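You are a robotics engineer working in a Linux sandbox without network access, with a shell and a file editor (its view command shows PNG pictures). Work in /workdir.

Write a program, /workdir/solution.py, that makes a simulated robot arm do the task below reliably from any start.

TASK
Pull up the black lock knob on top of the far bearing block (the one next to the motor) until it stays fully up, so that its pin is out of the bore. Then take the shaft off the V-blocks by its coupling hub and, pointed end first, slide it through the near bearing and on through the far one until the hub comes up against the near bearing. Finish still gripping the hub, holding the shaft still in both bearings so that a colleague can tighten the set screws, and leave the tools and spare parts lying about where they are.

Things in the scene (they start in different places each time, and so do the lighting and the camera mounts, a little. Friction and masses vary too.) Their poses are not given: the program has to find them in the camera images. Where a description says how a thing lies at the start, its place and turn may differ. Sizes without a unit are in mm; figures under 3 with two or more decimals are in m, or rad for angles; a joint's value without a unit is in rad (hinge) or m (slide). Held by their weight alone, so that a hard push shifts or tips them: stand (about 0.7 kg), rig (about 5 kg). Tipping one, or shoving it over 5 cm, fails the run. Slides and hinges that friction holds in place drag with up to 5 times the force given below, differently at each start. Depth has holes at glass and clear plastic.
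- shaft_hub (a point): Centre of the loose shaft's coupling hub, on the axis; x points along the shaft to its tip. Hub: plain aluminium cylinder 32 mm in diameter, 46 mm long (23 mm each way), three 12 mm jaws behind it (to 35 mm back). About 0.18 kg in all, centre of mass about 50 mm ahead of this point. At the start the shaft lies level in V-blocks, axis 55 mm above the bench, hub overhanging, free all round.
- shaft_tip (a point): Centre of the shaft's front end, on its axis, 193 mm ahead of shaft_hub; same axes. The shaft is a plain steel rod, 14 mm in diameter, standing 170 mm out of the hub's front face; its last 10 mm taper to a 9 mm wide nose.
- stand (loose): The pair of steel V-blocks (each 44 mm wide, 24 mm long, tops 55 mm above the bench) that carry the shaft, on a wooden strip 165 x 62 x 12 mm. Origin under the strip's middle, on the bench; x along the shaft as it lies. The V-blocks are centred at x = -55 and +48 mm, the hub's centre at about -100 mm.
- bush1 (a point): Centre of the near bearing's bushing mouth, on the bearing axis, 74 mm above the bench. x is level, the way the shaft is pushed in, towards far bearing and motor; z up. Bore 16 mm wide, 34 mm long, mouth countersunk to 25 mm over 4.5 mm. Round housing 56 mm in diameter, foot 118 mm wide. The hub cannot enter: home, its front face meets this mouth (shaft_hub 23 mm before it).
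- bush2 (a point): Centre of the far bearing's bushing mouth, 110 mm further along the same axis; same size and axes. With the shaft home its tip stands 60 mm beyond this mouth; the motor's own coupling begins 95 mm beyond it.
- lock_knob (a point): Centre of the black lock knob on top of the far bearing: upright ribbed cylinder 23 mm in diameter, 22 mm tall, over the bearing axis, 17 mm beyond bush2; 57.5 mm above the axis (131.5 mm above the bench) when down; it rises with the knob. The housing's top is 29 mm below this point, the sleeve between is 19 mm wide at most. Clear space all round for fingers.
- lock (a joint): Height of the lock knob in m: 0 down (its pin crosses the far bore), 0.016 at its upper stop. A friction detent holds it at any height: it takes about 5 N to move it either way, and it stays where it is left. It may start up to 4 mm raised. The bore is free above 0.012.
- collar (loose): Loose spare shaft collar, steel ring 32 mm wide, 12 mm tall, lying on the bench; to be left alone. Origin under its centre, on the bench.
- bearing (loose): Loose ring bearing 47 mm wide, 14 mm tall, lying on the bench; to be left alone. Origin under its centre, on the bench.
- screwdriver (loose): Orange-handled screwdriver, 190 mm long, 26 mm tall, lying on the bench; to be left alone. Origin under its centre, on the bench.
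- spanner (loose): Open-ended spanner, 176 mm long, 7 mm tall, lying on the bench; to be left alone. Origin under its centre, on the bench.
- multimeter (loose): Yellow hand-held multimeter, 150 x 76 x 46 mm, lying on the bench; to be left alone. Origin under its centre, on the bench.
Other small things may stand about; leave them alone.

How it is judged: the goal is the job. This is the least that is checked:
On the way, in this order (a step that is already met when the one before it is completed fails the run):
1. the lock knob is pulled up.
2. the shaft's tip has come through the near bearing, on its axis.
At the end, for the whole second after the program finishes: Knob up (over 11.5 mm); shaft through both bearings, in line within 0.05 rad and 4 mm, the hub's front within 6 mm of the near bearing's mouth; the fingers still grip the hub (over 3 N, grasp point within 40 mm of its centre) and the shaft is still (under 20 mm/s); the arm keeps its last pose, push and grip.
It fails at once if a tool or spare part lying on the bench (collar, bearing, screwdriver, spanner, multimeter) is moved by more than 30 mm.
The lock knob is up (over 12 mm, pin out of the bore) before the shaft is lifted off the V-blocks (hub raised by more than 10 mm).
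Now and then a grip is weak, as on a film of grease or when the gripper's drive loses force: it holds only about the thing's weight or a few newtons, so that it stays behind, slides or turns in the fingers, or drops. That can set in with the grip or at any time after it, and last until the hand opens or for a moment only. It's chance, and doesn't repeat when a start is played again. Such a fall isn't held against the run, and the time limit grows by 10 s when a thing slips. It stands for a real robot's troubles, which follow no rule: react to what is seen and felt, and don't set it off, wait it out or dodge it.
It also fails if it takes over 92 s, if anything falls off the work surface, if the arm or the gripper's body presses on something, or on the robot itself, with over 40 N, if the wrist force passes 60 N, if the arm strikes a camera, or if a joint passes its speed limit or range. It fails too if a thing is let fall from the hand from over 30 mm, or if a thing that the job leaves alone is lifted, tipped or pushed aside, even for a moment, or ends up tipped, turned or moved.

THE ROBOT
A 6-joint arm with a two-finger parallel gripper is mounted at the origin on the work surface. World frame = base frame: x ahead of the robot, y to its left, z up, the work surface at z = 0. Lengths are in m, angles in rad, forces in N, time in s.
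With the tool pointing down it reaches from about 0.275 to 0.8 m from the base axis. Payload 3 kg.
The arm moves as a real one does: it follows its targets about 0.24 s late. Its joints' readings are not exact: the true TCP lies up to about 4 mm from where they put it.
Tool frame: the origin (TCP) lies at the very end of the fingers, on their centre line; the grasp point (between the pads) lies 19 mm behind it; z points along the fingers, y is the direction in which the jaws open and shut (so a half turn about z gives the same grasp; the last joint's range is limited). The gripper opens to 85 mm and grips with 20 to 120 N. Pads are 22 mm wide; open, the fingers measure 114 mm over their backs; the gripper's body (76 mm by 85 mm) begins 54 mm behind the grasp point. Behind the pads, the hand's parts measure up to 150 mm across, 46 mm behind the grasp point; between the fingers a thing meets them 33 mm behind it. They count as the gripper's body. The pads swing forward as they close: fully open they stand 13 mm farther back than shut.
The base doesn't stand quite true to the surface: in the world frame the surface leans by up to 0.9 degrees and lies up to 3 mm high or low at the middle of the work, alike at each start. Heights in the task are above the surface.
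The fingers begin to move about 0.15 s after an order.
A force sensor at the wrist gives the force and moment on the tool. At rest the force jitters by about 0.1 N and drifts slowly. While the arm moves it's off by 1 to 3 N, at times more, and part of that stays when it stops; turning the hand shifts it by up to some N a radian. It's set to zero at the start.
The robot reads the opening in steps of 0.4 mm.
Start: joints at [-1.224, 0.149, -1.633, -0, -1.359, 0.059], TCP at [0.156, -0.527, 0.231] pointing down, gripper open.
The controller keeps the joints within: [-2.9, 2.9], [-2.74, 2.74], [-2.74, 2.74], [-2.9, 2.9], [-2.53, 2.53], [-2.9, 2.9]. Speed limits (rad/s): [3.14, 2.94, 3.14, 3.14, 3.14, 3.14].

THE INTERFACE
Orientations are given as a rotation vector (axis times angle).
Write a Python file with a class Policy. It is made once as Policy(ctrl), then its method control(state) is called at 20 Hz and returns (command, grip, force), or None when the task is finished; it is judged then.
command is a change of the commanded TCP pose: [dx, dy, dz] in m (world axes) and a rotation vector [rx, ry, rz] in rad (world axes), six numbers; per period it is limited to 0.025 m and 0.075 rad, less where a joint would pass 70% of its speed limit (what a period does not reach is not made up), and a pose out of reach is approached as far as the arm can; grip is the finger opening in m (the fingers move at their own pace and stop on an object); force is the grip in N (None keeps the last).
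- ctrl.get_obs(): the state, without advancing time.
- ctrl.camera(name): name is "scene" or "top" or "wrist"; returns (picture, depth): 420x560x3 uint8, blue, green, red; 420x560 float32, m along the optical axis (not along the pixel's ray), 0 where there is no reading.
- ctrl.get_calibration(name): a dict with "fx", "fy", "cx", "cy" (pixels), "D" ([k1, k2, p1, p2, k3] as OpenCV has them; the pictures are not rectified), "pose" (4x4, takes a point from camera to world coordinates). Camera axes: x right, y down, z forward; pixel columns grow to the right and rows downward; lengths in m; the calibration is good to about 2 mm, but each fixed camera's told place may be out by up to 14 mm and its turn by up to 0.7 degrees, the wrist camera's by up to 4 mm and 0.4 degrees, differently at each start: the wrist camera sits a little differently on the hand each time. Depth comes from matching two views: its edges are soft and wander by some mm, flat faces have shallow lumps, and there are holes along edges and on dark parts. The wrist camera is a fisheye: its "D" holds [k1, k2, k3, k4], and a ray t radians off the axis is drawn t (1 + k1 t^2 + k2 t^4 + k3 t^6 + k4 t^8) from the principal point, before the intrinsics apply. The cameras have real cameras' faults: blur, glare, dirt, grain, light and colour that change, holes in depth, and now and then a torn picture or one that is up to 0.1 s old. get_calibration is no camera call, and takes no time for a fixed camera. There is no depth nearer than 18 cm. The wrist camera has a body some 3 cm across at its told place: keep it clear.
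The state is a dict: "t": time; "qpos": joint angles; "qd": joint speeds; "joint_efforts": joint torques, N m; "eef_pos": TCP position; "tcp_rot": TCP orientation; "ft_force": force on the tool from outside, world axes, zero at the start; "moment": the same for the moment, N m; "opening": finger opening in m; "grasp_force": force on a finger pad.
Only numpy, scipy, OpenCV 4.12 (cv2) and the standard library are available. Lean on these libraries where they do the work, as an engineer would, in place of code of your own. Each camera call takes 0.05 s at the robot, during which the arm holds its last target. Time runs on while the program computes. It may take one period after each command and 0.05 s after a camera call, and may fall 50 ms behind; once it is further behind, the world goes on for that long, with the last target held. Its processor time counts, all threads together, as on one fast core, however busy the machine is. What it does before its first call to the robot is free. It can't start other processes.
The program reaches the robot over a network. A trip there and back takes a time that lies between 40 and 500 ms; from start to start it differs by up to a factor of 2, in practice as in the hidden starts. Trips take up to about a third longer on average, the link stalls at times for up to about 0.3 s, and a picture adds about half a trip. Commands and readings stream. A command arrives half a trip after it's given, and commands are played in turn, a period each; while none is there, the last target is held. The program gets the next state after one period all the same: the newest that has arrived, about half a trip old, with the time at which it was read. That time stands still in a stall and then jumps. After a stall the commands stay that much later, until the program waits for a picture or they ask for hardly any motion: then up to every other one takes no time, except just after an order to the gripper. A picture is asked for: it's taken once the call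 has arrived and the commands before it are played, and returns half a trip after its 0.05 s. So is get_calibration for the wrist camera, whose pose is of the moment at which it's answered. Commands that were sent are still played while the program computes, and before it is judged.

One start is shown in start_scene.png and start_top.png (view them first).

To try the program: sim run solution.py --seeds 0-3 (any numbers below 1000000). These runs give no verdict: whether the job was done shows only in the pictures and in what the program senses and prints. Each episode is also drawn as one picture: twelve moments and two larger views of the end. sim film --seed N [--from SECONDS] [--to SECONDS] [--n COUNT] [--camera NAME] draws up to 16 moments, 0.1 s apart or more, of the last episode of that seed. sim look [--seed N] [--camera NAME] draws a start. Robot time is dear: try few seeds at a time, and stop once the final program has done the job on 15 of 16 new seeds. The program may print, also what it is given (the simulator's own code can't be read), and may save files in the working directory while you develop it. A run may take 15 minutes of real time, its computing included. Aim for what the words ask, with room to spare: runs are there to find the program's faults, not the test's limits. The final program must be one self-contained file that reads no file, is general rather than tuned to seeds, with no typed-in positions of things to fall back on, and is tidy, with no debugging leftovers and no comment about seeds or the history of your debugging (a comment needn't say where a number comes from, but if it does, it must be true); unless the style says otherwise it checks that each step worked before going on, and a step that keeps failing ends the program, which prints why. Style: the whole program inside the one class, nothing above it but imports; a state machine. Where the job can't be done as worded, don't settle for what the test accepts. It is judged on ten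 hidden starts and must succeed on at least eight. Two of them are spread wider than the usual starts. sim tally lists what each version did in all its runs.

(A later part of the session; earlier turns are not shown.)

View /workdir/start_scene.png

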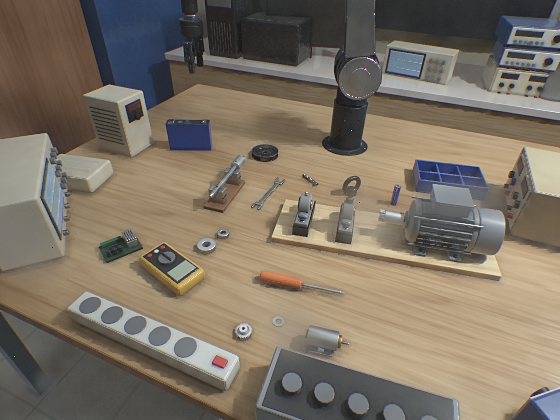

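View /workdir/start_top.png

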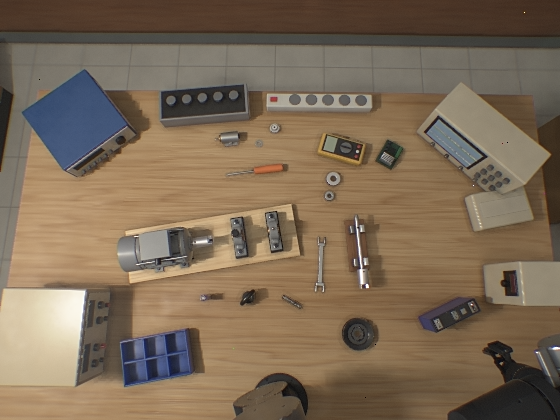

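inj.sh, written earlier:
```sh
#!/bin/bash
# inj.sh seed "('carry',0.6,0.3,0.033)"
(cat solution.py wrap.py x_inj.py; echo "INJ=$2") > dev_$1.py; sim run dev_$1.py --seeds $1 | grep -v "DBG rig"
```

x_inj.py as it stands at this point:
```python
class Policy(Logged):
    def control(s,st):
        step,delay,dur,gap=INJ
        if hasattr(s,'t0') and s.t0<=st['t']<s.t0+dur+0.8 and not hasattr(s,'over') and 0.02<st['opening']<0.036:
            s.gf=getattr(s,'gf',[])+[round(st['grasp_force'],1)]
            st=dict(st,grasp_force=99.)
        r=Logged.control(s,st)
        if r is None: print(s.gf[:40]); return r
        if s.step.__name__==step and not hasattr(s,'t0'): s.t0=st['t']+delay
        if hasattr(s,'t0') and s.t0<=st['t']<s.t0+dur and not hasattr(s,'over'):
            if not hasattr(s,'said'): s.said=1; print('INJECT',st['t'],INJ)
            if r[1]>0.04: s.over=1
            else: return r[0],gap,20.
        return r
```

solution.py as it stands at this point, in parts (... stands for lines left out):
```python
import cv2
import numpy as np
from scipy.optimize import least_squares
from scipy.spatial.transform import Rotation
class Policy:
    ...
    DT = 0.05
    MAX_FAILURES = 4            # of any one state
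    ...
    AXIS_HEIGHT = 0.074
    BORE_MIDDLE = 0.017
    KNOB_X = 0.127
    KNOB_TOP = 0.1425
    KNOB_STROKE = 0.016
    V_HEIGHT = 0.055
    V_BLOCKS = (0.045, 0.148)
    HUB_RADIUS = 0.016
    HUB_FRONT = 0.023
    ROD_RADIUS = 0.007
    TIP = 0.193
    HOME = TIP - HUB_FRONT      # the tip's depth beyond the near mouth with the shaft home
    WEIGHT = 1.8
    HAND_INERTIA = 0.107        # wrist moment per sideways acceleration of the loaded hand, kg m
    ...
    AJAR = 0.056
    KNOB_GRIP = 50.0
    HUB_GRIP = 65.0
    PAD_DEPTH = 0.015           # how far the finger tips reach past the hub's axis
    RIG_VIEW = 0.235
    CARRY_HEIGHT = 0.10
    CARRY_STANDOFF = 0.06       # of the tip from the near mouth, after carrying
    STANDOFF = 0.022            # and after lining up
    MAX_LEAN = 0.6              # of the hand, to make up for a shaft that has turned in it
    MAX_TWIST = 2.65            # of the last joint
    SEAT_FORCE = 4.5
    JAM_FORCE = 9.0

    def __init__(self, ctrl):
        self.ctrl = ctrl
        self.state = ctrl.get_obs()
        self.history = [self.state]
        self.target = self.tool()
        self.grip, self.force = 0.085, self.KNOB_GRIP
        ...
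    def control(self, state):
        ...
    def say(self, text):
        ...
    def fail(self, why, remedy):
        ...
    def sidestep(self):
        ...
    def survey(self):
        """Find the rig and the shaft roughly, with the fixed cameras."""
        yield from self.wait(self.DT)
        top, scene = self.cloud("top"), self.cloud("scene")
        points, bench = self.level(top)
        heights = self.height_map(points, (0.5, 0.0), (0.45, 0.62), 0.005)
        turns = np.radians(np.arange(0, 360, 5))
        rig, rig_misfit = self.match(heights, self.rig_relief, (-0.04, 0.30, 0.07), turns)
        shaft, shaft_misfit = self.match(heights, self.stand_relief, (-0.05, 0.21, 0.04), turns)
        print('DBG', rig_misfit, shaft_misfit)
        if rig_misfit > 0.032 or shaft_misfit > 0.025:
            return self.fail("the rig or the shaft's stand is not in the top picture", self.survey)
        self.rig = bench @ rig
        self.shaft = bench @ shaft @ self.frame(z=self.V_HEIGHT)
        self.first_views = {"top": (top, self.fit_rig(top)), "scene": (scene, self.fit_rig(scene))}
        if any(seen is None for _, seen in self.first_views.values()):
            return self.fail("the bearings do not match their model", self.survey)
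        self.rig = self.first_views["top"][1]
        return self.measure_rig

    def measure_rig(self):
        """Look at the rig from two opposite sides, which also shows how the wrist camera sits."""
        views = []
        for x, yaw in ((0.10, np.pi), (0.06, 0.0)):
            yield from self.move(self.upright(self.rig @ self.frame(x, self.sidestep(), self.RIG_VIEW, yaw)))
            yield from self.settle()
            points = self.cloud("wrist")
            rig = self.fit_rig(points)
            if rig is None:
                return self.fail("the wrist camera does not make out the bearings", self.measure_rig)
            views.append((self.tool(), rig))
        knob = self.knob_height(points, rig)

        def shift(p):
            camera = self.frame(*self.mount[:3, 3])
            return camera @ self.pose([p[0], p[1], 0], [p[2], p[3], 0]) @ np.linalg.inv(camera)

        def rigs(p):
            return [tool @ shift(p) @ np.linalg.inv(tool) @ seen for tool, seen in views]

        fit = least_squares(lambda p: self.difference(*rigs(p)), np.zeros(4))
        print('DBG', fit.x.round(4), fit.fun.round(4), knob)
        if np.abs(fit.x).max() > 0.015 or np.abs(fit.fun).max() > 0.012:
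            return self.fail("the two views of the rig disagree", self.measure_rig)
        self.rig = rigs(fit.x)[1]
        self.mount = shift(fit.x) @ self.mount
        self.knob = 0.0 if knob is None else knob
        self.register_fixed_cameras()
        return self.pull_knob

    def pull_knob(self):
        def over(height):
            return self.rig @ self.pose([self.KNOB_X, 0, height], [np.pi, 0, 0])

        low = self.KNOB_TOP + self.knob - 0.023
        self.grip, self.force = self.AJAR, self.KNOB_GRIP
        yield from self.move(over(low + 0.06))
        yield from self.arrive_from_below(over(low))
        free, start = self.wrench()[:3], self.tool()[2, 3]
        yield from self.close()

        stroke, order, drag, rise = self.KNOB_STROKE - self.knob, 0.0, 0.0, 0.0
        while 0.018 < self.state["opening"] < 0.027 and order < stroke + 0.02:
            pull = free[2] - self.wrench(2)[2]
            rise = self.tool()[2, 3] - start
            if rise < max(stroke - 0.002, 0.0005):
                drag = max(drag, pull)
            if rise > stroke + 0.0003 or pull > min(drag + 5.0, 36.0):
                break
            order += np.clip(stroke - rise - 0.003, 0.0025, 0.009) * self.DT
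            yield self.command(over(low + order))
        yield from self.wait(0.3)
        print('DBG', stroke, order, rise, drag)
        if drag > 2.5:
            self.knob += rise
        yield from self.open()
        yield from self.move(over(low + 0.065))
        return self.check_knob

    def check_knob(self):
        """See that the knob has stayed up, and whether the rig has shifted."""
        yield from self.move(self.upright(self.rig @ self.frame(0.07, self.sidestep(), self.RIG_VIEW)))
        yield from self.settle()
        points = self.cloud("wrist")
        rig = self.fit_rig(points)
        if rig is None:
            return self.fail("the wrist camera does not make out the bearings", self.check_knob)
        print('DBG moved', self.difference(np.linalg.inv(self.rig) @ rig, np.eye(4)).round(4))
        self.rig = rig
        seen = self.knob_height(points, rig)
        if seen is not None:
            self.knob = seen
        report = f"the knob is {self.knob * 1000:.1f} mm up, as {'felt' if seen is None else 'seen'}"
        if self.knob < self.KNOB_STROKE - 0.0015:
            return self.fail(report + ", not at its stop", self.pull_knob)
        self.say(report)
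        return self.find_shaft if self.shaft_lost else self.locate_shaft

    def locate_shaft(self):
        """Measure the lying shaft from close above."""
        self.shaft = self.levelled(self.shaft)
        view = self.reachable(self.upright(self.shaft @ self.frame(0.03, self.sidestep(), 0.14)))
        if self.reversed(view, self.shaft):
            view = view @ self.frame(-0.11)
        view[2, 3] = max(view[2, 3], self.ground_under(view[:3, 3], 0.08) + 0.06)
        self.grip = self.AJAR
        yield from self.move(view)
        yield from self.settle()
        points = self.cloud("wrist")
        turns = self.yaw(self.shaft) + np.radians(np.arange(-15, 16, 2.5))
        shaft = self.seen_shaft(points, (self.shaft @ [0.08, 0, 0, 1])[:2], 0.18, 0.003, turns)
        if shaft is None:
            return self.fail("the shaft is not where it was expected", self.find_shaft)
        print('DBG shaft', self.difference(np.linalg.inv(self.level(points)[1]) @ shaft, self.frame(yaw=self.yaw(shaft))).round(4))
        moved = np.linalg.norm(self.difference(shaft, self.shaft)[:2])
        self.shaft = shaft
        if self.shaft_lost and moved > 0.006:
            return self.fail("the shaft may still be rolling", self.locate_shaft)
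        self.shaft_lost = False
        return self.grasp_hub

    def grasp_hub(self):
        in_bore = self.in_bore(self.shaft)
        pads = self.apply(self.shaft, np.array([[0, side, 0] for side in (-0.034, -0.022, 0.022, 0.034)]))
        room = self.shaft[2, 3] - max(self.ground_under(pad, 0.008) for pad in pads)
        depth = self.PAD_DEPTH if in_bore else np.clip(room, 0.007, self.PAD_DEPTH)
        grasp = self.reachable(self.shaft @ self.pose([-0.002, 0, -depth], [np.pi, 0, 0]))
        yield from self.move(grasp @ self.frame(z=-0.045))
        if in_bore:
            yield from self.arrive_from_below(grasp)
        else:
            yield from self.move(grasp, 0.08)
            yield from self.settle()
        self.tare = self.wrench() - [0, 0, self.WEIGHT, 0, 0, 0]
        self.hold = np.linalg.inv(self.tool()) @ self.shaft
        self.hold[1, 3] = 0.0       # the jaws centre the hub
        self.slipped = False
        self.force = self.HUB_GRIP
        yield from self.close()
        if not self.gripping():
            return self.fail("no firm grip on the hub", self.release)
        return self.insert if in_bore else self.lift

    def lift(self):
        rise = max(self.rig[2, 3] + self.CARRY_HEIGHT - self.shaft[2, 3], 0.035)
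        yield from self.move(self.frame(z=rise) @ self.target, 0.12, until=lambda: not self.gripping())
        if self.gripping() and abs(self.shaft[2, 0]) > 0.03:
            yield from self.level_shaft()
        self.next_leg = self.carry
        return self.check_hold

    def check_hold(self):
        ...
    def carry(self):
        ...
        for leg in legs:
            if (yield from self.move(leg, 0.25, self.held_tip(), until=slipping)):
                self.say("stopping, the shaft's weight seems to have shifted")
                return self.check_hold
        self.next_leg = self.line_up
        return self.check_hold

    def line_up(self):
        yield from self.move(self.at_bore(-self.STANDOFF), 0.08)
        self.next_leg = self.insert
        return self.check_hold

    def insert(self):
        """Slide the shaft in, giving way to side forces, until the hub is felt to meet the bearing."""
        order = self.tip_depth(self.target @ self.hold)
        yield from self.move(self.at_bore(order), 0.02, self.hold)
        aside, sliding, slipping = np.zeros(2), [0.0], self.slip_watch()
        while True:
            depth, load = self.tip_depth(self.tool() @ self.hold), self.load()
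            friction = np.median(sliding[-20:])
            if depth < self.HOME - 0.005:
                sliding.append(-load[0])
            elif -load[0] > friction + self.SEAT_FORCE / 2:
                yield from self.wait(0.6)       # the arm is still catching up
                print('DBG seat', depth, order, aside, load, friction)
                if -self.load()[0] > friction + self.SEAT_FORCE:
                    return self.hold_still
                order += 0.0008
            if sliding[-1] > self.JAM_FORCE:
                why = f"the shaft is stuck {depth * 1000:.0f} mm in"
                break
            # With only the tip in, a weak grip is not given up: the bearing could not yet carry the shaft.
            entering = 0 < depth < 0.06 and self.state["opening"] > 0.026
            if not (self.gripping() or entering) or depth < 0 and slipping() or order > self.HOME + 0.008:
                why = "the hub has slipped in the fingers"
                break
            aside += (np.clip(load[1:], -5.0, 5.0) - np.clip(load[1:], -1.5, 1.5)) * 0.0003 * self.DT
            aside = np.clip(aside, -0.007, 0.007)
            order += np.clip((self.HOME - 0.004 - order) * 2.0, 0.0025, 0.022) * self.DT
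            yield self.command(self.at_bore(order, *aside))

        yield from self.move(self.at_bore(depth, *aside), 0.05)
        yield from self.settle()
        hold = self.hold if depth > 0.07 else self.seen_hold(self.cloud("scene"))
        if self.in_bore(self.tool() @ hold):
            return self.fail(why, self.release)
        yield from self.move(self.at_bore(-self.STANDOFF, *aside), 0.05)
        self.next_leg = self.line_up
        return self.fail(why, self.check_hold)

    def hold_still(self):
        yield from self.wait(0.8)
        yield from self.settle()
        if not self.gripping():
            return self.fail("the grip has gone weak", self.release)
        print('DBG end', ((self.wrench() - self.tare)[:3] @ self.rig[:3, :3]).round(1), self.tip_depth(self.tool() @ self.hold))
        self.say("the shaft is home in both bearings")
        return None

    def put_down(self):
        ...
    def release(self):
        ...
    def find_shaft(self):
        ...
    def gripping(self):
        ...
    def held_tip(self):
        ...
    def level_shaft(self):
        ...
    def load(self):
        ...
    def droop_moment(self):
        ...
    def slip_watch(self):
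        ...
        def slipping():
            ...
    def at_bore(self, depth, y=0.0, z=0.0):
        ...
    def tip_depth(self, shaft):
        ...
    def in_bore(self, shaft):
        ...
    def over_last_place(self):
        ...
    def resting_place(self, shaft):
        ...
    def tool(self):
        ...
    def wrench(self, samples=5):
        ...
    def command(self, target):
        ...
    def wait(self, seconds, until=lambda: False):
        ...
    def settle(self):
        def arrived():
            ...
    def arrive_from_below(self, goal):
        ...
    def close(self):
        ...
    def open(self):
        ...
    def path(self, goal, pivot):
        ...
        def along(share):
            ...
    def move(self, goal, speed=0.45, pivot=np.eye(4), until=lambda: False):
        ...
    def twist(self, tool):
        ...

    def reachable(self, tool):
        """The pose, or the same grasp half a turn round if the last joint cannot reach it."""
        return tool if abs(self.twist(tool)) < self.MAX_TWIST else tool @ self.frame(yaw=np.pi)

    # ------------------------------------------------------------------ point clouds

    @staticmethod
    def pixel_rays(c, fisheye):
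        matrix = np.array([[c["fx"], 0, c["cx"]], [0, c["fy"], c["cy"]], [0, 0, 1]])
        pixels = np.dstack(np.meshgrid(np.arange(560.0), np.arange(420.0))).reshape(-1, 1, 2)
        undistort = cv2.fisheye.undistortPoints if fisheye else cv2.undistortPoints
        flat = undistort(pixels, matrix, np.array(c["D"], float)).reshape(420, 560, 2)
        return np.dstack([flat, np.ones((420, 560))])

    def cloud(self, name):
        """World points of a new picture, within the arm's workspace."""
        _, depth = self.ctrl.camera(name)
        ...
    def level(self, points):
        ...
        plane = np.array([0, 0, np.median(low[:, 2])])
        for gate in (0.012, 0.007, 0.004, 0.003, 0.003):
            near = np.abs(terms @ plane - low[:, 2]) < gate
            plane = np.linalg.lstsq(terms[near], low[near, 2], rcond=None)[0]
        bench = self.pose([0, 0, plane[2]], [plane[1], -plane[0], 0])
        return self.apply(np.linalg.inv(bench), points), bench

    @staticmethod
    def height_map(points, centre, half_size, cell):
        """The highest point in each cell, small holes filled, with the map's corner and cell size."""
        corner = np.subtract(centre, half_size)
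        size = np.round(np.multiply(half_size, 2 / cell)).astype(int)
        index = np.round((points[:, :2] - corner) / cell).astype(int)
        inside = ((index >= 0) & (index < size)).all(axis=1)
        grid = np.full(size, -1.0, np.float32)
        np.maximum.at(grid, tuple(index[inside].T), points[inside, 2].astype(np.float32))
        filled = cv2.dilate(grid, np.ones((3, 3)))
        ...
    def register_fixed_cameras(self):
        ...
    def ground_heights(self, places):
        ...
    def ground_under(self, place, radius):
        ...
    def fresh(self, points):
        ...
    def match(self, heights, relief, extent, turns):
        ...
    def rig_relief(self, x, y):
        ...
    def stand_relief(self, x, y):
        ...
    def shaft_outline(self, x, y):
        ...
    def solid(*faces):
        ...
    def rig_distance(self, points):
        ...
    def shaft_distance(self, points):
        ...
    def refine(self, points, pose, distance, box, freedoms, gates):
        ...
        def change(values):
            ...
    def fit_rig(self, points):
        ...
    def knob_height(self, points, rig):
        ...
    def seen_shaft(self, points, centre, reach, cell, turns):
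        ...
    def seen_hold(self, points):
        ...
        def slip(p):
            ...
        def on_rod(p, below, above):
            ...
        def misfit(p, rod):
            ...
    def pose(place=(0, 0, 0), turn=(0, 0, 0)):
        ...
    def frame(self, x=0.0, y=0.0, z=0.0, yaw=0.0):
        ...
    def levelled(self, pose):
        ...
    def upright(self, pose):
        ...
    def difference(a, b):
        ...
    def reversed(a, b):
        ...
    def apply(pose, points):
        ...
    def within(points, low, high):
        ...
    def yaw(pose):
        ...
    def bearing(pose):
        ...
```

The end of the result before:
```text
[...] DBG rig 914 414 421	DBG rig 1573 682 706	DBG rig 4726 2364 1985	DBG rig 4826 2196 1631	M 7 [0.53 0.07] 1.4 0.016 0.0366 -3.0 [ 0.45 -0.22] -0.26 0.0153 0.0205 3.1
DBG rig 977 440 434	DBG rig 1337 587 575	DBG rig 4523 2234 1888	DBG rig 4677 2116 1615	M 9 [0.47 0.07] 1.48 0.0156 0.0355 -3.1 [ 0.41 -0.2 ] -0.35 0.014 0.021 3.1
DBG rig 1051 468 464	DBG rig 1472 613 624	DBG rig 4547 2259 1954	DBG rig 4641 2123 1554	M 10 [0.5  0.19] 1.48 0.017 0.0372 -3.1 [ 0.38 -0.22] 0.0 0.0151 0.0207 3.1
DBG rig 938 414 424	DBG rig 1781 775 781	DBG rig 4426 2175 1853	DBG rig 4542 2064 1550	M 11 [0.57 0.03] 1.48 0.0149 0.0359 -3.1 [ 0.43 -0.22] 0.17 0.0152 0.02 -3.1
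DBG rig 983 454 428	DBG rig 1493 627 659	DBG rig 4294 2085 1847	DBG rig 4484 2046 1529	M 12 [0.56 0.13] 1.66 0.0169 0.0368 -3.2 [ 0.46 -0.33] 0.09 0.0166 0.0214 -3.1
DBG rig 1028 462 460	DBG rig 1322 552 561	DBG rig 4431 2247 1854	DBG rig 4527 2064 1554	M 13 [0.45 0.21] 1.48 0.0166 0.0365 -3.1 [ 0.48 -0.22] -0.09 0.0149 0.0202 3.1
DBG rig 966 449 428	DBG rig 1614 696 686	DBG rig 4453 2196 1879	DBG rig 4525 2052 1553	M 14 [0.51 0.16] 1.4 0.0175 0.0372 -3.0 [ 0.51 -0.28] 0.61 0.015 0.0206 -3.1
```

```bash
cd /workdir; sed -i 's/grasp_force=99\./grasp_force=s.force/' x_inj.py; ./inj.sh 11 "('pull_knob',4.6,99,0.0228)" > a.txt;  ./inj.sh 12 "('insert',3.6,0.8,0.04)" > c.txt; cat a.txt c.txt | cut -c1-160
```

```text
seed 11: ran (56.32 s, 0.97 s of it while the program computed)
  peaks (forces smoothed over 0.04 s; joint_speed as a share of its limit): {'wrist_N': 15.12, 'joint_speed': 0.45}
  printed:
    DBG 0.015658228 0.01734286
    DBG [ 0.0037 -0.0001  0.0044 -0.0005] [-0.     -0.      0.      0.      0.      0.0008] 0.00021136615149022764
    INJECT 12.5083 ('pull_knob', 4.6, 99, 0.0228)
    DBG 0.015788633848509773 0.016618160693677355 0.016170084793161912 9.141936493113114
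    DBG moved [-0.0006 -0.0005  0.0003 -0.0005  0.0011  0.0004]
    [ 18.4 s] check_knob: the knob is 1.9 mm up, as seen, not at its stop
    DBG 0.01406781539143033 0.016374919699766285 0.014548963168315235 9.370550385475022
    DBG moved [-0.0002 -0.0004  0.      0.0001 -0.      0.0013]
    [ 28.7 s] check_knob: the knob is 16.2 mm up, as seen
    DBG spot 0.20793404 1506
    DBG fit 534 1106
    DBG shaft [ 3.090e-01 -3.803e-01  5.470e-02  3.700e-03 -3.400e-03 -1.000e-04]
    DBG hold 103 [-0.002  -0.0135] 0.0006
    DBG extra -0.013630988987630002
    DBG hold 144 [ 0.001  -0.0073] 0.0024
    DBG hold 169 [ 0.0008 -0.0019] 0.0011
    DBG scene rig [ 0.0009  0.0005 -0.0003  0.0003 -0.0012 -0.0007]
    DBG seat 0.17017783717227286 0.17193233301846575 [ 0.         -0.00028428] [-3.002154   0.8475488 -1.179272 ] 0.47543700809009287
    DBG end [-10.4   1.7   0.7] 0.17036793842272097
    [ 54.8 s] hold_still: the shaft is home in both bearings
    log 15
    [48.9, 48.9, 49.1, 49.2, 49.2, 49.2, 49.2, 29.2, 2.7, 2.2, 2.2, 2.2, 2.2, 2.2, 2.2, 2.2, 2.3, 2.3, 2.3, 2.3, 2.3, 2.4, 2.4, 2.4, 2.5, 2.5, 2.5, 2.5, 2.6, 2.
seed 11 drawn, picture: /workdir/pics/film_16_11.png
1 run
seed 12: ran (76.47 s, 1.97 s of it while the program computed)
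  peaks (forces smoothed over 0.04 s; joint_speed as a share of its limit): {'wrist_N': 18.83, 'joint_speed': 0.45}
  printed:
    DBG 0.016152367 0.016472805
    DBG [-0.0009 -0.0001 -0.004  -0.0002] [-0.      0.      0.      0.      0.      0.0004] 0.0013149865712684672
    DBG 0.014685013428731533 0.017278130316156718 0.014987468375089519 12.898287458021404
    DBG moved [-0.0002  0.      0.0002 -0.0001 -0.0002 -0.0015]
    [ 18.9 s] check_knob: the knob is 15.8 mm up, as seen
    DBG spot 0.2411065 1437
    DBG fit 542 1125
    DBG shaft [ 4.162e-01 -2.891e-01  5.460e-02  4.000e-03 -2.400e-03 -1.000e-04]
    DBG hold 134 [-0.0012  0.018 ] -0.0047
    DBG extra -0.01229317922065716
    DBG hold 138 [-0.002  -0.0163] 0.0011
    DBG hold 176 [0.0005 0.0058] -0.0006
    DBG scene rig [ 0.0004  0.0004 -0.0001  0.0002 -0.      0.0009]
    INJECT 34.0917 ('insert', 3.6, 0.8, 0.04)
    DBG hold 123 [-0.0212 -0.1265] 0.0032
    [ 37.0 s] insert: the hub has slipped in the fingers
    DBG moved [ 0.0001  0.0002 -0.0001  0.0002  0.0003 -0.0002]
    [ 40.7 s] check_knob: the knob is 15.8 mm up, as seen
    DBG spot 0.36280012 814
    DBG fit 379 515
    DBG spot 0.27914527 1241
    DBG fit 507 797
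    DBG shaft [ 0.4784 -0.0516  0.0576  0.0966 -0.0124 -0.0012]
    [ 55.0 s] insert: the shaft is stuck 113 mm in
    DBG moved [ 0.0089  0.      0.     -0.     -0.      0.0007]
    [ 58.4 s] check_knob: the knob is 15.8 mm up, as seen
    DBG spot 0.41960502 864
    DBG fit 424 624
    DBG spot 0.3278319 1384
    DBG fit 513 869
    DBG shaft [ 0.4863  0.0147  0.064   0.0896 -0.0116 -0.0011]
    DBG seat 0.17043896926725496 0.1722168095097198 [ 8.47432873e-06 -1.44292119e-06] [-3.01700523  0.49408986  0.93344347] 0.1994487295979827
    DBG end [-11.3   0.8   2.4] 0.17060147302201736
    [ 75.0 s] hold_still: the shaft is home in both bearings
    log 16
    [64.6, 64.6, 64.6, 64.6, 64.7, 64.7, 64.7, 64.7, 64.7, 0.0, 0.0, 41.1, 57.7, 58.0, 58.1, 58.2]
seed 12 drawn, picture: /workdir/pics/film_17_12.png
1 run
```

```bash
cd /workdir; python3 plot.py 16 46 57 m.png; python3 plot.py 16 64 76 m2.png
```

View /workdir/m.png

View /workdir/m2.png

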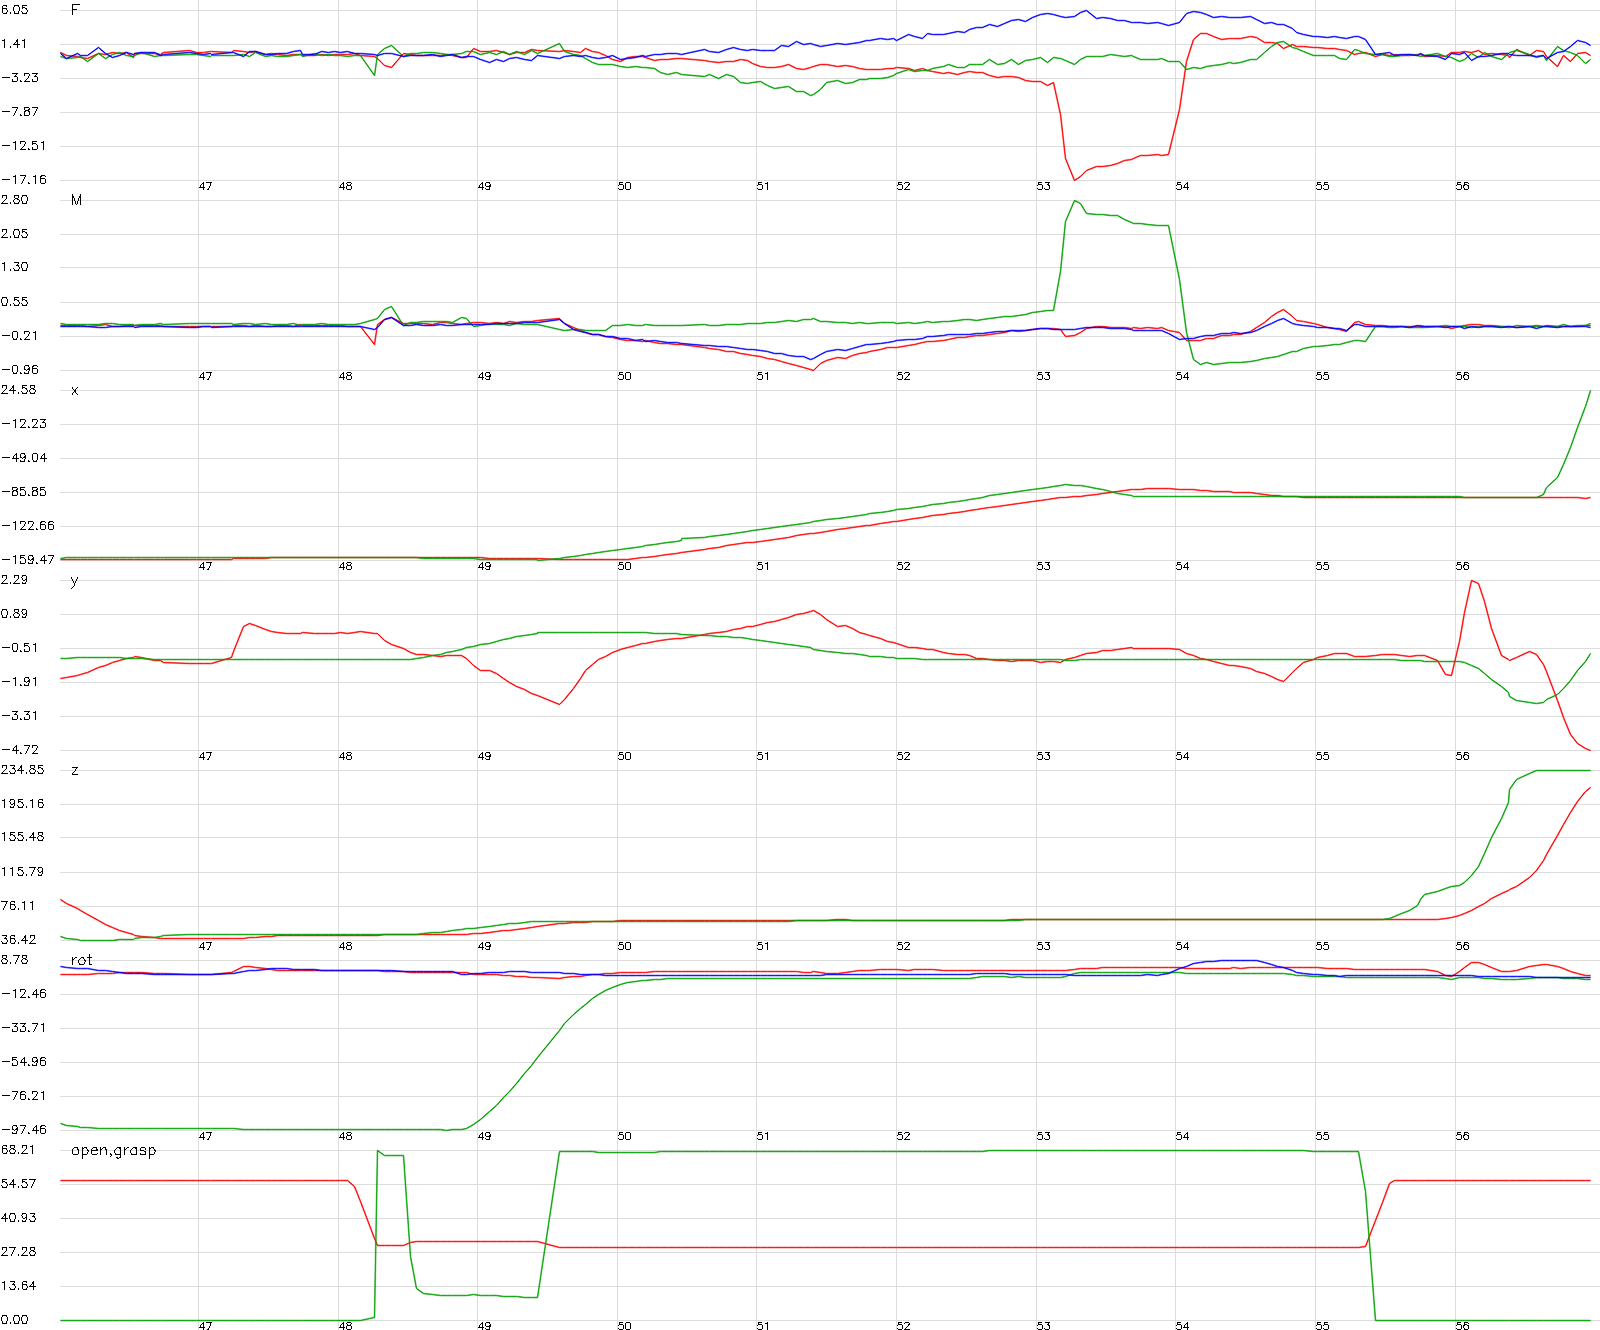

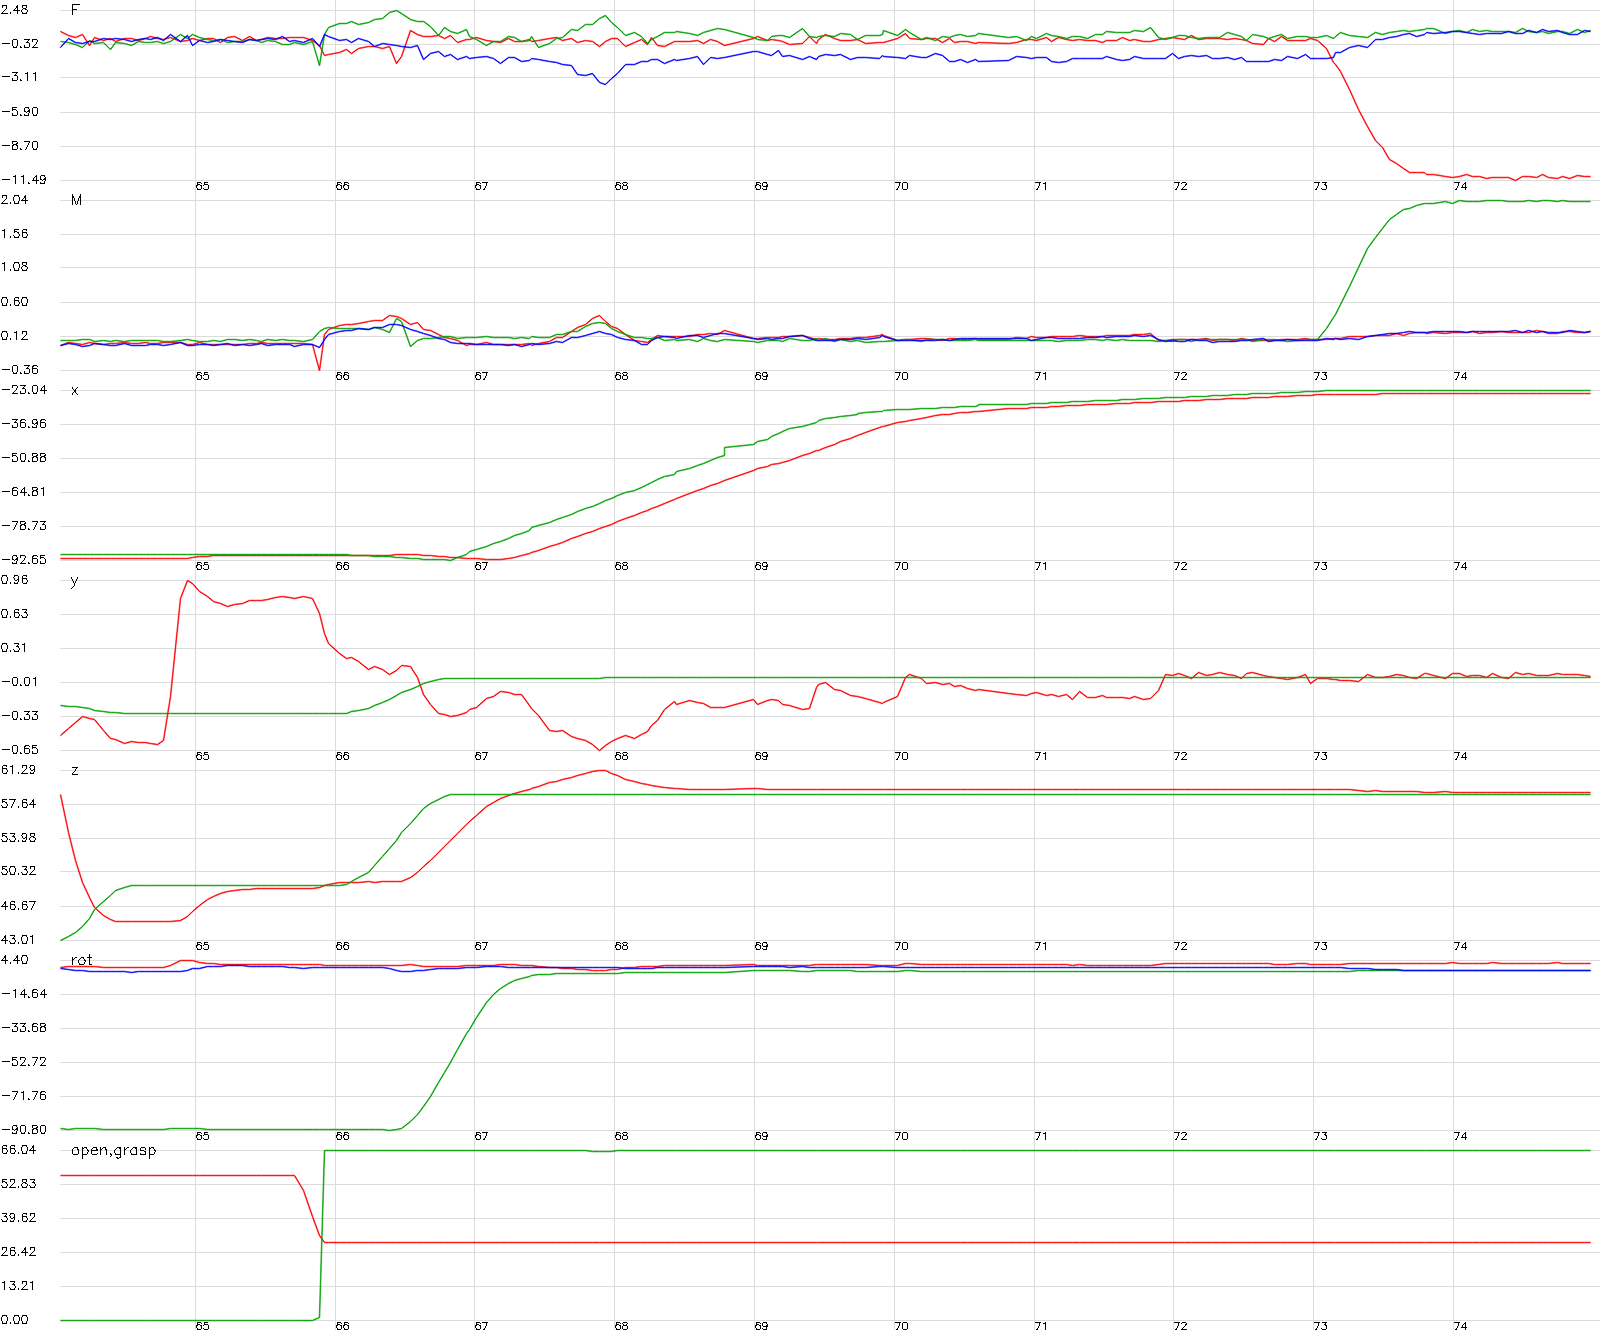

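```bash
cd /workdir; cp solution.py sol_dbg.py; python3 - <<'E'
s=open('solution.py').read()
def rep(a,b):
    global s
    assert s.count(a)==1,a; s=s.replace(a,b)
s=''.join(l for l in s.splitlines(True) if "print('DBG" not in l)
rep('''            # With only the tip in,''','''            if 0.06 < depth < 0.11 and np.hypot(*load[1:]) > self.SIDE_FORCE:
                why = "the shaft is askew in the near bearing"
                break
            # With only the tip in,''')
rep("    JAM_FORCE = 9.0\n","    SIDE_FORCE = 6.0\n    JAM_FORCE = 9.0\n")
rep('''        self.say("the shaft is home in both bearings")
''','''        short = self.HOME - self.tip_depth(self.tool() @ self.hold)
        self.say(f"the shaft is home ({short * 1000:+.1f} mm from the expected stop), "
                 f"pushed with {-self.load()[0]:.0f} N, gripped with {self.state['grasp_force']:.0f} N")
''')
rep('''        points = self.cloud("wrist")
        turns = self.yaw(self.shaft) + np.radians(np.arange(-15, 16, 2.5))
        shaft = self.seen_shaft(points, ''','''        turns = self.yaw(self.shaft) + np.radians(np.arange(-15, 16, 2.5))
        shaft = self.seen_shaft(self.cloud("wrist"), ''')
rep("        if self.reversed(view, self.shaft):\n","        if view[:3, 0] @ self.shaft[:3, 0] < 0:     # turned round, the camera must still see both ends\n")
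rep('''    @staticmethod
    def reversed(a, b):
        return a[:3, 0] @ b[:3, 0] < 0

''','')
rep("    def pull_knob(self):\n",'    def pull_knob(self):\n        """Grip the knob and pull, slowing towards its stop."""\n')
rep("    def grasp_hub(self):\n",'    def grasp_hub(self):\n        """Grip the hub square to the shaft, the finger tips clear of whatever lies under it."""\n')
rep("    def lift(self):\n",'    def lift(self):\n        """Raise the shaft straight up, and level it if it lay aslant."""\n')
rep("    def line_up(self):\n",'    def line_up(self):\n        """Come down onto the bearings\' axis."""\n')
rep("    def hold_still(self):\n",'    def hold_still(self):\n        """Let the arm come to rest, and see that the grip has lasted."""\n')
open('solution.py','w').write(s)
E
sed -n 1,420p solution.py; awk 'length>120' solution.py
```

```text
import cv2
import numpy as np
from scipy.optimize import least_squares
from scipy.spatial.transform import Rotation


class Policy:
    """Pulls up the lock knob, then slides the shaft through both bearings and holds it there.

    A state machine: each state is a generator that yields one motion command per period and
    returns the next state (None ends the program).

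        survey > measure_rig > pull_knob > check_knob > locate_shaft > grasp_hub > lift
               > check_hold > carry > check_hold > line_up > check_hold > insert > hold_still
        after a slip or a jam:  put_down > release > find_shaft > locate_shaft > ...

    Everything is found in the depth pictures. Poses are 4x4 matrices. The rig's frame lies on the
    bench under the near bearing's mouth, the shaft's at the hub's centre; x is along the axis.
    """

    DT = 0.05
    MAX_FAILURES = 4            # of any one state

    # The parts.
    AXIS_HEIGHT = 0.074
    BORE_MIDDLE = 0.017
    KNOB_X = 0.127
    KNOB_TOP = 0.1425
    KNOB_STROKE = 0.016
    V_HEIGHT = 0.055
    V_BLOCKS = (0.045, 0.148)
    HUB_RADIUS = 0.016
    HUB_FRONT = 0.023
    ROD_RADIUS = 0.007
    TIP = 0.193
    HOME = TIP - HUB_FRONT      # the tip's depth beyond the near mouth with the shaft home
    WEIGHT = 1.8
    HAND_INERTIA = 0.107        # wrist moment per sideways acceleration of the loaded hand, kg m

    # The way the job is done.
    AJAR = 0.056
    KNOB_GRIP = 50.0
    HUB_GRIP = 65.0
    PAD_DEPTH = 0.015           # how far the finger tips reach past the hub's axis
    RIG_VIEW = 0.235
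    CARRY_HEIGHT = 0.10
    CARRY_STANDOFF = 0.06       # of the tip from the near mouth, after carrying
    STANDOFF = 0.022            # and after lining up
    MAX_LEAN = 0.6              # of the hand, to make up for a shaft that has turned in it
    MAX_TWIST = 2.65            # of the last joint
    SEAT_FORCE = 4.5
    SIDE_FORCE = 6.0
    JAM_FORCE = 9.0

    def __init__(self, ctrl):
        self.ctrl = ctrl
        self.state = ctrl.get_obs()
        self.history = [self.state]
        self.target = self.tool()
        self.grip, self.force = 0.085, self.KNOB_GRIP

        self.rays, self.camera_pose = {}, {}
        for name in ("top", "scene", "wrist"):
            calibration = ctrl.get_calibration(name)
            self.rays[name] = self.pixel_rays(calibration, fisheye=name == "wrist")
            self.camera_pose[name] = np.array(calibration["pose"])
        self.mount = np.linalg.inv(self.tool()) @ self.camera_pose.pop("wrist")

        self.first_views = {}       # per fixed camera: its points, and the rig's pose among them
        self.ground = None          # height map of all that stands about, without the shaft
        self.rig = None
        self.knob = 0.0             # how far the knob is raised
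        self.shaft = None           # where the shaft last lay
        self.shaft_lost = False
        self.hold = None            # the shaft's pose in the tool frame
        self.slipped = False        # whether the shaft has moved in the present grip
        self.next_leg = None        # the state that follows a good check of the hold
        self.tare = np.zeros(6)     # the wrench with the shaft hanging free in the hand

        self.failures = {}
        self.step = self.survey()

    def control(self, state):
        self.state = state
        self.history = self.history[-20:] + [state]
        while self.step is not None:
            try:
                return next(self.step), self.grip, self.force
            except StopIteration as ended:
                self.step = ended.value() if ended.value else None
        return None

    def say(self, text):
        print(f"[{self.state['t']:5.1f} s] {self.step.__name__}: {text}")

    def fail(self, why, remedy):
        """The state that follows a failed check: the remedy, or none if this one keeps failing."""
        name = self.step.__name__
        self.failures[name] = self.failures.get(name, 0) + 1
        if self.failures[name] >= self.MAX_FAILURES:
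            self.say(f"giving up after {self.MAX_FAILURES} failures, the last: {why}")
            return None
        self.say(why)
        return remedy

    def sidestep(self):
        """How far aside to look from after a failure, as glare and depth holes move with the viewpoint."""
        return (0.0, 0.025, -0.025)[self.failures.get(self.step.__name__, 0) % 3]

    # ------------------------------------------------------------------ states

    def survey(self):
        """Find the rig and the shaft roughly, with the fixed cameras."""
        yield from self.wait(self.DT)
        top, scene = self.cloud("top"), self.cloud("scene")
        points, bench = self.level(top)
        heights = self.height_map(points, (0.5, 0.0), (0.45, 0.62), 0.005)
        turns = np.radians(np.arange(0, 360, 5))
        rig, rig_misfit = self.match(heights, self.rig_relief, (-0.04, 0.30, 0.07), turns)
        shaft, shaft_misfit = self.match(heights, self.stand_relief, (-0.05, 0.21, 0.04), turns)
        if rig_misfit > 0.032 or shaft_misfit > 0.025:
            return self.fail("the rig or the shaft's stand is not in the top picture", self.survey)
        self.rig = bench @ rig
        self.shaft = bench @ shaft @ self.frame(z=self.V_HEIGHT)
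        self.first_views = {"top": (top, self.fit_rig(top)), "scene": (scene, self.fit_rig(scene))}
        if any(seen is None for _, seen in self.first_views.values()):
            return self.fail("the bearings do not match their model", self.survey)
        self.rig = self.first_views["top"][1]
        return self.measure_rig

    def measure_rig(self):
        """Look at the rig from two opposite sides, which also shows how the wrist camera sits."""
        views = []
        for x, yaw in ((0.10, np.pi), (0.06, 0.0)):
            yield from self.move(self.upright(self.rig @ self.frame(x, self.sidestep(), self.RIG_VIEW, yaw)))
            yield from self.settle()
            points = self.cloud("wrist")
            rig = self.fit_rig(points)
            if rig is None:
                return self.fail("the wrist camera does not make out the bearings", self.measure_rig)
            views.append((self.tool(), rig))
        knob = self.knob_height(points, rig)

        def shift(p):
            camera = self.frame(*self.mount[:3, 3])
            return camera @ self.pose([p[0], p[1], 0], [p[2], p[3], 0]) @ np.linalg.inv(camera)

        def rigs(p):
            return [tool @ shift(p) @ np.linalg.inv(tool) @ seen for tool, seen in views]

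        fit = least_squares(lambda p: self.difference(*rigs(p)), np.zeros(4))
        if np.abs(fit.x).max() > 0.015 or np.abs(fit.fun).max() > 0.012:
            return self.fail("the two views of the rig disagree", self.measure_rig)
        self.rig = rigs(fit.x)[1]
        self.mount = shift(fit.x) @ self.mount
        self.knob = 0.0 if knob is None else knob
        self.register_fixed_cameras()
        return self.pull_knob

    def pull_knob(self):
        """Grip the knob and pull, slowing towards its stop."""
        def over(height):
            return self.rig @ self.pose([self.KNOB_X, 0, height], [np.pi, 0, 0])

        low = self.KNOB_TOP + self.knob - 0.023
        self.grip, self.force = self.AJAR, self.KNOB_GRIP
        yield from self.move(over(low + 0.06))
        yield from self.arrive_from_below(over(low))
        free, start = self.wrench()[:3], self.tool()[2, 3]
        yield from self.close()

        stroke, order, drag, rise = self.KNOB_STROKE - self.knob, 0.0, 0.0, 0.0
        while 0.018 < self.state["opening"] < 0.027 and order < stroke + 0.02:
            pull = free[2] - self.wrench(2)[2]
            rise = self.tool()[2, 3] - start
            if rise < max(stroke - 0.002, 0.0005):
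                drag = max(drag, pull)
            if rise > stroke + 0.0003 or pull > min(drag + 5.0, 36.0):
                break
            order += np.clip(stroke - rise - 0.003, 0.0025, 0.009) * self.DT
            yield self.command(over(low + order))
        yield from self.wait(0.3)
        if drag > 2.5:
            self.knob += rise
        yield from self.open()
        yield from self.move(over(low + 0.065))
        return self.check_knob

    def check_knob(self):
        """See that the knob has stayed up, and whether the rig has shifted."""
        yield from self.move(self.upright(self.rig @ self.frame(0.07, self.sidestep(), self.RIG_VIEW)))
        yield from self.settle()
        points = self.cloud("wrist")
        rig = self.fit_rig(points)
        if rig is None:
            return self.fail("the wrist camera does not make out the bearings", self.check_knob)
        self.rig = rig
        seen = self.knob_height(points, rig)
        if seen is not None:
            self.knob = seen
        report = f"the knob is {self.knob * 1000:.1f} mm up, as {'felt' if seen is None else 'seen'}"
        if self.knob < self.KNOB_STROKE - 0.0015:
            return self.fail(report + ", not at its stop", self.pull_knob)
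        self.say(report)
        return self.find_shaft if self.shaft_lost else self.locate_shaft

    def locate_shaft(self):
        """Measure the lying shaft from close above."""
        self.shaft = self.levelled(self.shaft)
        view = self.reachable(self.upright(self.shaft @ self.frame(0.03, self.sidestep(), 0.14)))
        if view[:3, 0] @ self.shaft[:3, 0] < 0:     # turned round, the camera must still see both ends
            view = view @ self.frame(-0.11)
        view[2, 3] = max(view[2, 3], self.ground_under(view[:3, 3], 0.08) + 0.06)
        self.grip = self.AJAR
        yield from self.move(view)
        yield from self.settle()
        turns = self.yaw(self.shaft) + np.radians(np.arange(-15, 16, 2.5))
        shaft = self.seen_shaft(self.cloud("wrist"), (self.shaft @ [0.08, 0, 0, 1])[:2], 0.18, 0.003, turns)
        if shaft is None:
            return self.fail("the shaft is not where it was expected", self.find_shaft)
        moved = np.linalg.norm(self.difference(shaft, self.shaft)[:2])
        self.shaft = shaft
        if self.shaft_lost and moved > 0.006:
            return self.fail("the shaft may still be rolling", self.locate_shaft)
        self.shaft_lost = False
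        return self.grasp_hub

    def grasp_hub(self):
        """Grip the hub square to the shaft, the finger tips clear of whatever lies under it."""
        in_bore = self.in_bore(self.shaft)
        pads = self.apply(self.shaft, np.array([[0, side, 0] for side in (-0.034, -0.022, 0.022, 0.034)]))
        room = self.shaft[2, 3] - max(self.ground_under(pad, 0.008) for pad in pads)
        depth = self.PAD_DEPTH if in_bore else np.clip(room, 0.007, self.PAD_DEPTH)
        grasp = self.reachable(self.shaft @ self.pose([-0.002, 0, -depth], [np.pi, 0, 0]))
        yield from self.move(grasp @ self.frame(z=-0.045))
        if in_bore:
            yield from self.arrive_from_below(grasp)
        else:
            yield from self.move(grasp, 0.08)
            yield from self.settle()
        self.tare = self.wrench() - [0, 0, self.WEIGHT, 0, 0, 0]
        self.hold = np.linalg.inv(self.tool()) @ self.shaft
        self.hold[1, 3] = 0.0       # the jaws centre the hub
        self.slipped = False
        self.force = self.HUB_GRIP
        yield from self.close()
        if not self.gripping():
            return self.fail("no firm grip on the hub", self.release)
        return self.insert if in_bore else self.lift

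    def lift(self):
        """Raise the shaft straight up, and level it if it lay aslant."""
        rise = max(self.rig[2, 3] + self.CARRY_HEIGHT - self.shaft[2, 3], 0.035)
        yield from self.move(self.frame(z=rise) @ self.target, 0.12, until=lambda: not self.gripping())
        if self.gripping() and abs(self.shaft[2, 0]) > 0.03:
            yield from self.level_shaft()
        self.next_leg = self.carry
        return self.check_hold

    def check_hold(self):
        """See that the shaft sits in the fingers as it should, and make up for it if not."""
        yield from self.settle()
        if self.state["opening"] < 0.008:
            return self.fail("the shaft has dropped", self.release)
        points = np.vstack([self.cloud("scene") for _ in range(2 if self.slipped else 1)])
        hold = self.seen_hold(points)
        turned = np.linalg.norm((hold - self.hold) @ [self.TIP, 0, 0, 1]) > 0.008
        at_rig = self.next_leg == self.insert
        if turned or at_rig and self.slipped:       # an undisturbed grasp is better known than this view
            self.hold = hold
        if not self.gripping():
            return self.fail("the grip has gone weak", self.put_down)
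        if turned:
            lean = abs(np.arcsin(hold[2, 0]))
            if self.slipped or lean > self.MAX_LEAN or hold[2, 3] > -0.005 or self.over_last_place():
                return self.fail("the shaft has slipped in the fingers", self.put_down)
            self.slipped, self.next_leg = True, self.carry
            yield from self.level_shaft()
            return self.fail(f"the shaft has turned {lean:.2f} rad in the fingers", self.check_hold)
        if at_rig:
            rig = self.fit_rig(points)
            if rig is not None and np.linalg.norm((rig - self.rig)[:2, 3]) > 0.004:
                self.say("the rig has shifted")
                self.rig = rig
            self.tare = self.wrench()
        return self.next_leg

    def carry(self):
        """Bring the tip straight to the front of the rig, clear over everything, as the hub swings round."""
        goal = self.at_bore(-self.CARRY_STANDOFF, z=self.CARRY_HEIGHT - self.AXIS_HEIGHT)
        path, _ = self.path(goal, self.held_tip())
        tallest = max(self.ground_under((path(share) @ self.hold @ [x, 0, 0, 1])[:3], radius)
                      for share in np.linspace(0, 1, 15)
                      for x, radius in ((0, 0.05), (0.07, 0.025), (0.12, 0.025), (0.17, 0.03)))
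        extra = tallest + 0.03 - (goal @ self.hold)[2, 3]
        legs = [goal]
        if extra > 0:
            high = self.frame(z=extra) @ goal
            legs = [self.frame(z=max(high[2, 3] - self.target[2, 3], 0)) @ self.target, high]
        slipping = self.slip_watch()
        for leg in legs:
            if (yield from self.move(leg, 0.25, self.held_tip(), until=slipping)):
                self.say("stopping, the shaft's weight seems to have shifted")
                return self.check_hold
        self.next_leg = self.line_up
        return self.check_hold

    def line_up(self):
        """Come down onto the bearings' axis."""
        yield from self.move(self.at_bore(-self.STANDOFF), 0.08)
        self.next_leg = self.insert
        return self.check_hold

    def insert(self):
        """Slide the shaft in, giving way to side forces, until the hub is felt to meet the bearing."""
        order = self.tip_depth(self.target @ self.hold)
        yield from self.move(self.at_bore(order), 0.02, self.hold)
        aside, sliding, slipping = np.zeros(2), [0.0], self.slip_watch()
        while True:
            depth, load = self.tip_depth(self.tool() @ self.hold), self.load()
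            friction = np.median(sliding[-20:])
            if depth < self.HOME - 0.005:
                sliding.append(-load[0])
            elif -load[0] > friction + self.SEAT_FORCE / 2:
                yield from self.wait(0.6)       # the arm is still catching up
                if -self.load()[0] > friction + self.SEAT_FORCE:
                    return self.hold_still
                order += 0.0008
            if sliding[-1] > self.JAM_FORCE:
                why = f"the shaft is stuck {depth * 1000:.0f} mm in"
                break
            if 0.06 < depth < 0.11 and np.hypot(*load[1:]) > self.SIDE_FORCE:
                why = "the shaft is askew in the near bearing"
                break
            # With only the tip in, a weak grip is not given up: the bearing could not yet carry the shaft.
            entering = 0 < depth < 0.06 and self.state["opening"] > 0.026
            if not (self.gripping() or entering) or depth < 0 and slipping() or order > self.HOME + 0.008:
                why = "the hub has slipped in the fingers"
                break
            aside += (np.clip(load[1:], -5.0, 5.0) - np.clip(load[1:], -1.5, 1.5)) * 0.0003 * self.DT
            aside = np.clip(aside, -0.007, 0.007)
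            order += np.clip((self.HOME - 0.004 - order) * 2.0, 0.0025, 0.022) * self.DT
            yield self.command(self.at_bore(order, *aside))

        yield from self.move(self.at_bore(depth, *aside), 0.05)
        yield from self.settle()
        hold = self.hold if depth > 0.07 else self.seen_hold(self.cloud("scene"))
        if self.in_bore(self.tool() @ hold):
            return self.fail(why, self.release)
        yield from self.move(self.at_bore(-self.STANDOFF, *aside), 0.05)
        self.next_leg = self.line_up
        return self.fail(why, self.check_hold)

    def hold_still(self):
        """Let the arm come to rest, and see that the grip has lasted."""
        yield from self.wait(0.8)
        yield from self.settle()
        if not self.gripping():
            return self.fail("the grip has gone weak", self.release)
        short = self.HOME - self.tip_depth(self.tool() @ self.hold)
        self.say(f"the shaft is home ({short * 1000:+.1f} mm from the expected stop), "
                 f"pushed with {-self.load()[0]:.0f} N, gripped with {self.state['grasp_force']:.0f} N")
        return None

    def put_down(self):
        """Lay the shaft back where it lay, or else on the bench, to grip it afresh."""
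        rest = self.shaft if self.over_last_place() else self.resting_place(self.tool() @ self.hold)
        free = self.wrench()[2]
        yield from self.move(rest @ np.linalg.inv(self.hold), 0.05, self.hold,
                             until=lambda: self.wrench(2)[2] > free + 8.0)
        yield from self.settle()
        return self.release

    def release(self):
        """Let go and rise. If the shaft was at the rig it may have nudged it, so look at that again."""
        self.shaft = self.tool() @ self.hold
        self.shaft_lost = True
        yield from self.open()
        yield from self.move(self.target @ self.frame(z=-0.04), 0.15)
        yield from self.move(self.frame(z=self.rig[2, 3] + self.RIG_VIEW - self.target[2, 3]) @ self.target)
        return self.check_knob if self.tip_depth(self.shaft) > -self.CARRY_STANDOFF - 0.03 else self.find_shaft

    def find_shaft(self):
        """Search from high above, starting where the shaft was last."""
        for x, y in ((-0.05, 0), (-0.22, 0), (0.12, 0), (-0.05, 0.18), (-0.05, -0.18)):
            view = self.upright(self.levelled(self.shaft) @ self.frame(x, y))
            radius = np.hypot(*view[:2, 3])
            view[:3, 3] = *(view[:2, 3] * np.clip(radius, 0.32, 0.70) / radius), self.rig[2, 3] + 0.28
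            yield from self.move(self.reachable(view))
            yield from self.settle()
            shaft = self.seen_shaft(self.cloud("wrist"), view[:2, 3], 0.5, 0.005, np.radians(np.arange(0, 360, 4)))
            if shaft is not None:
                self.shaft, self.shaft_lost = shaft, True
                return self.locate_shaft
        return self.fail("the shaft is nowhere to be seen", self.find_shaft)

    # ------------------------------------------------------------------ the shaft in the hand

    def gripping(self):
        return 0.026 < self.state["opening"] < 0.036 and self.state["grasp_force"] > 0.4 * self.HUB_GRIP

    def held_tip(self):
        return self.hold @ self.frame(self.TIP)

    def level_shaft(self):
        """Lean the hand until the shaft is level, the tip moving straight up or down."""
        tip = self.levelled(self.target @ self.held_tip())
        tip[2, 3] = max((self.target @ self.hold)[2, 3], self.rig[2, 3] + self.CARRY_HEIGHT)
        yield from self.move(tip @ np.linalg.inv(self.held_tip()), 0.1, self.held_tip())

    def load(self):
        """The contact force on the held shaft, in the rig's axes."""
        return (self.wrench(3) - self.tare)[:3] @ self.rig[:3, :3]

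    def droop_moment(self):
        """The recent moments that tip the shaft down, less what accelerating the hand accounts for."""
        recent = self.history[-9:]
        times = np.array([s["t"] for s in recent]) - recent[-1]["t"]
        hand = np.array([self.pose(s["eef_pos"], s["tcp_rot"]) @ [0, 0, -0.1, 1] for s in recent])[:, :3]
        acceleration = np.linalg.lstsq(np.c_[times ** 2 / 2, times, np.ones(len(times))], hand, rcond=1e-4)[0][0]
```

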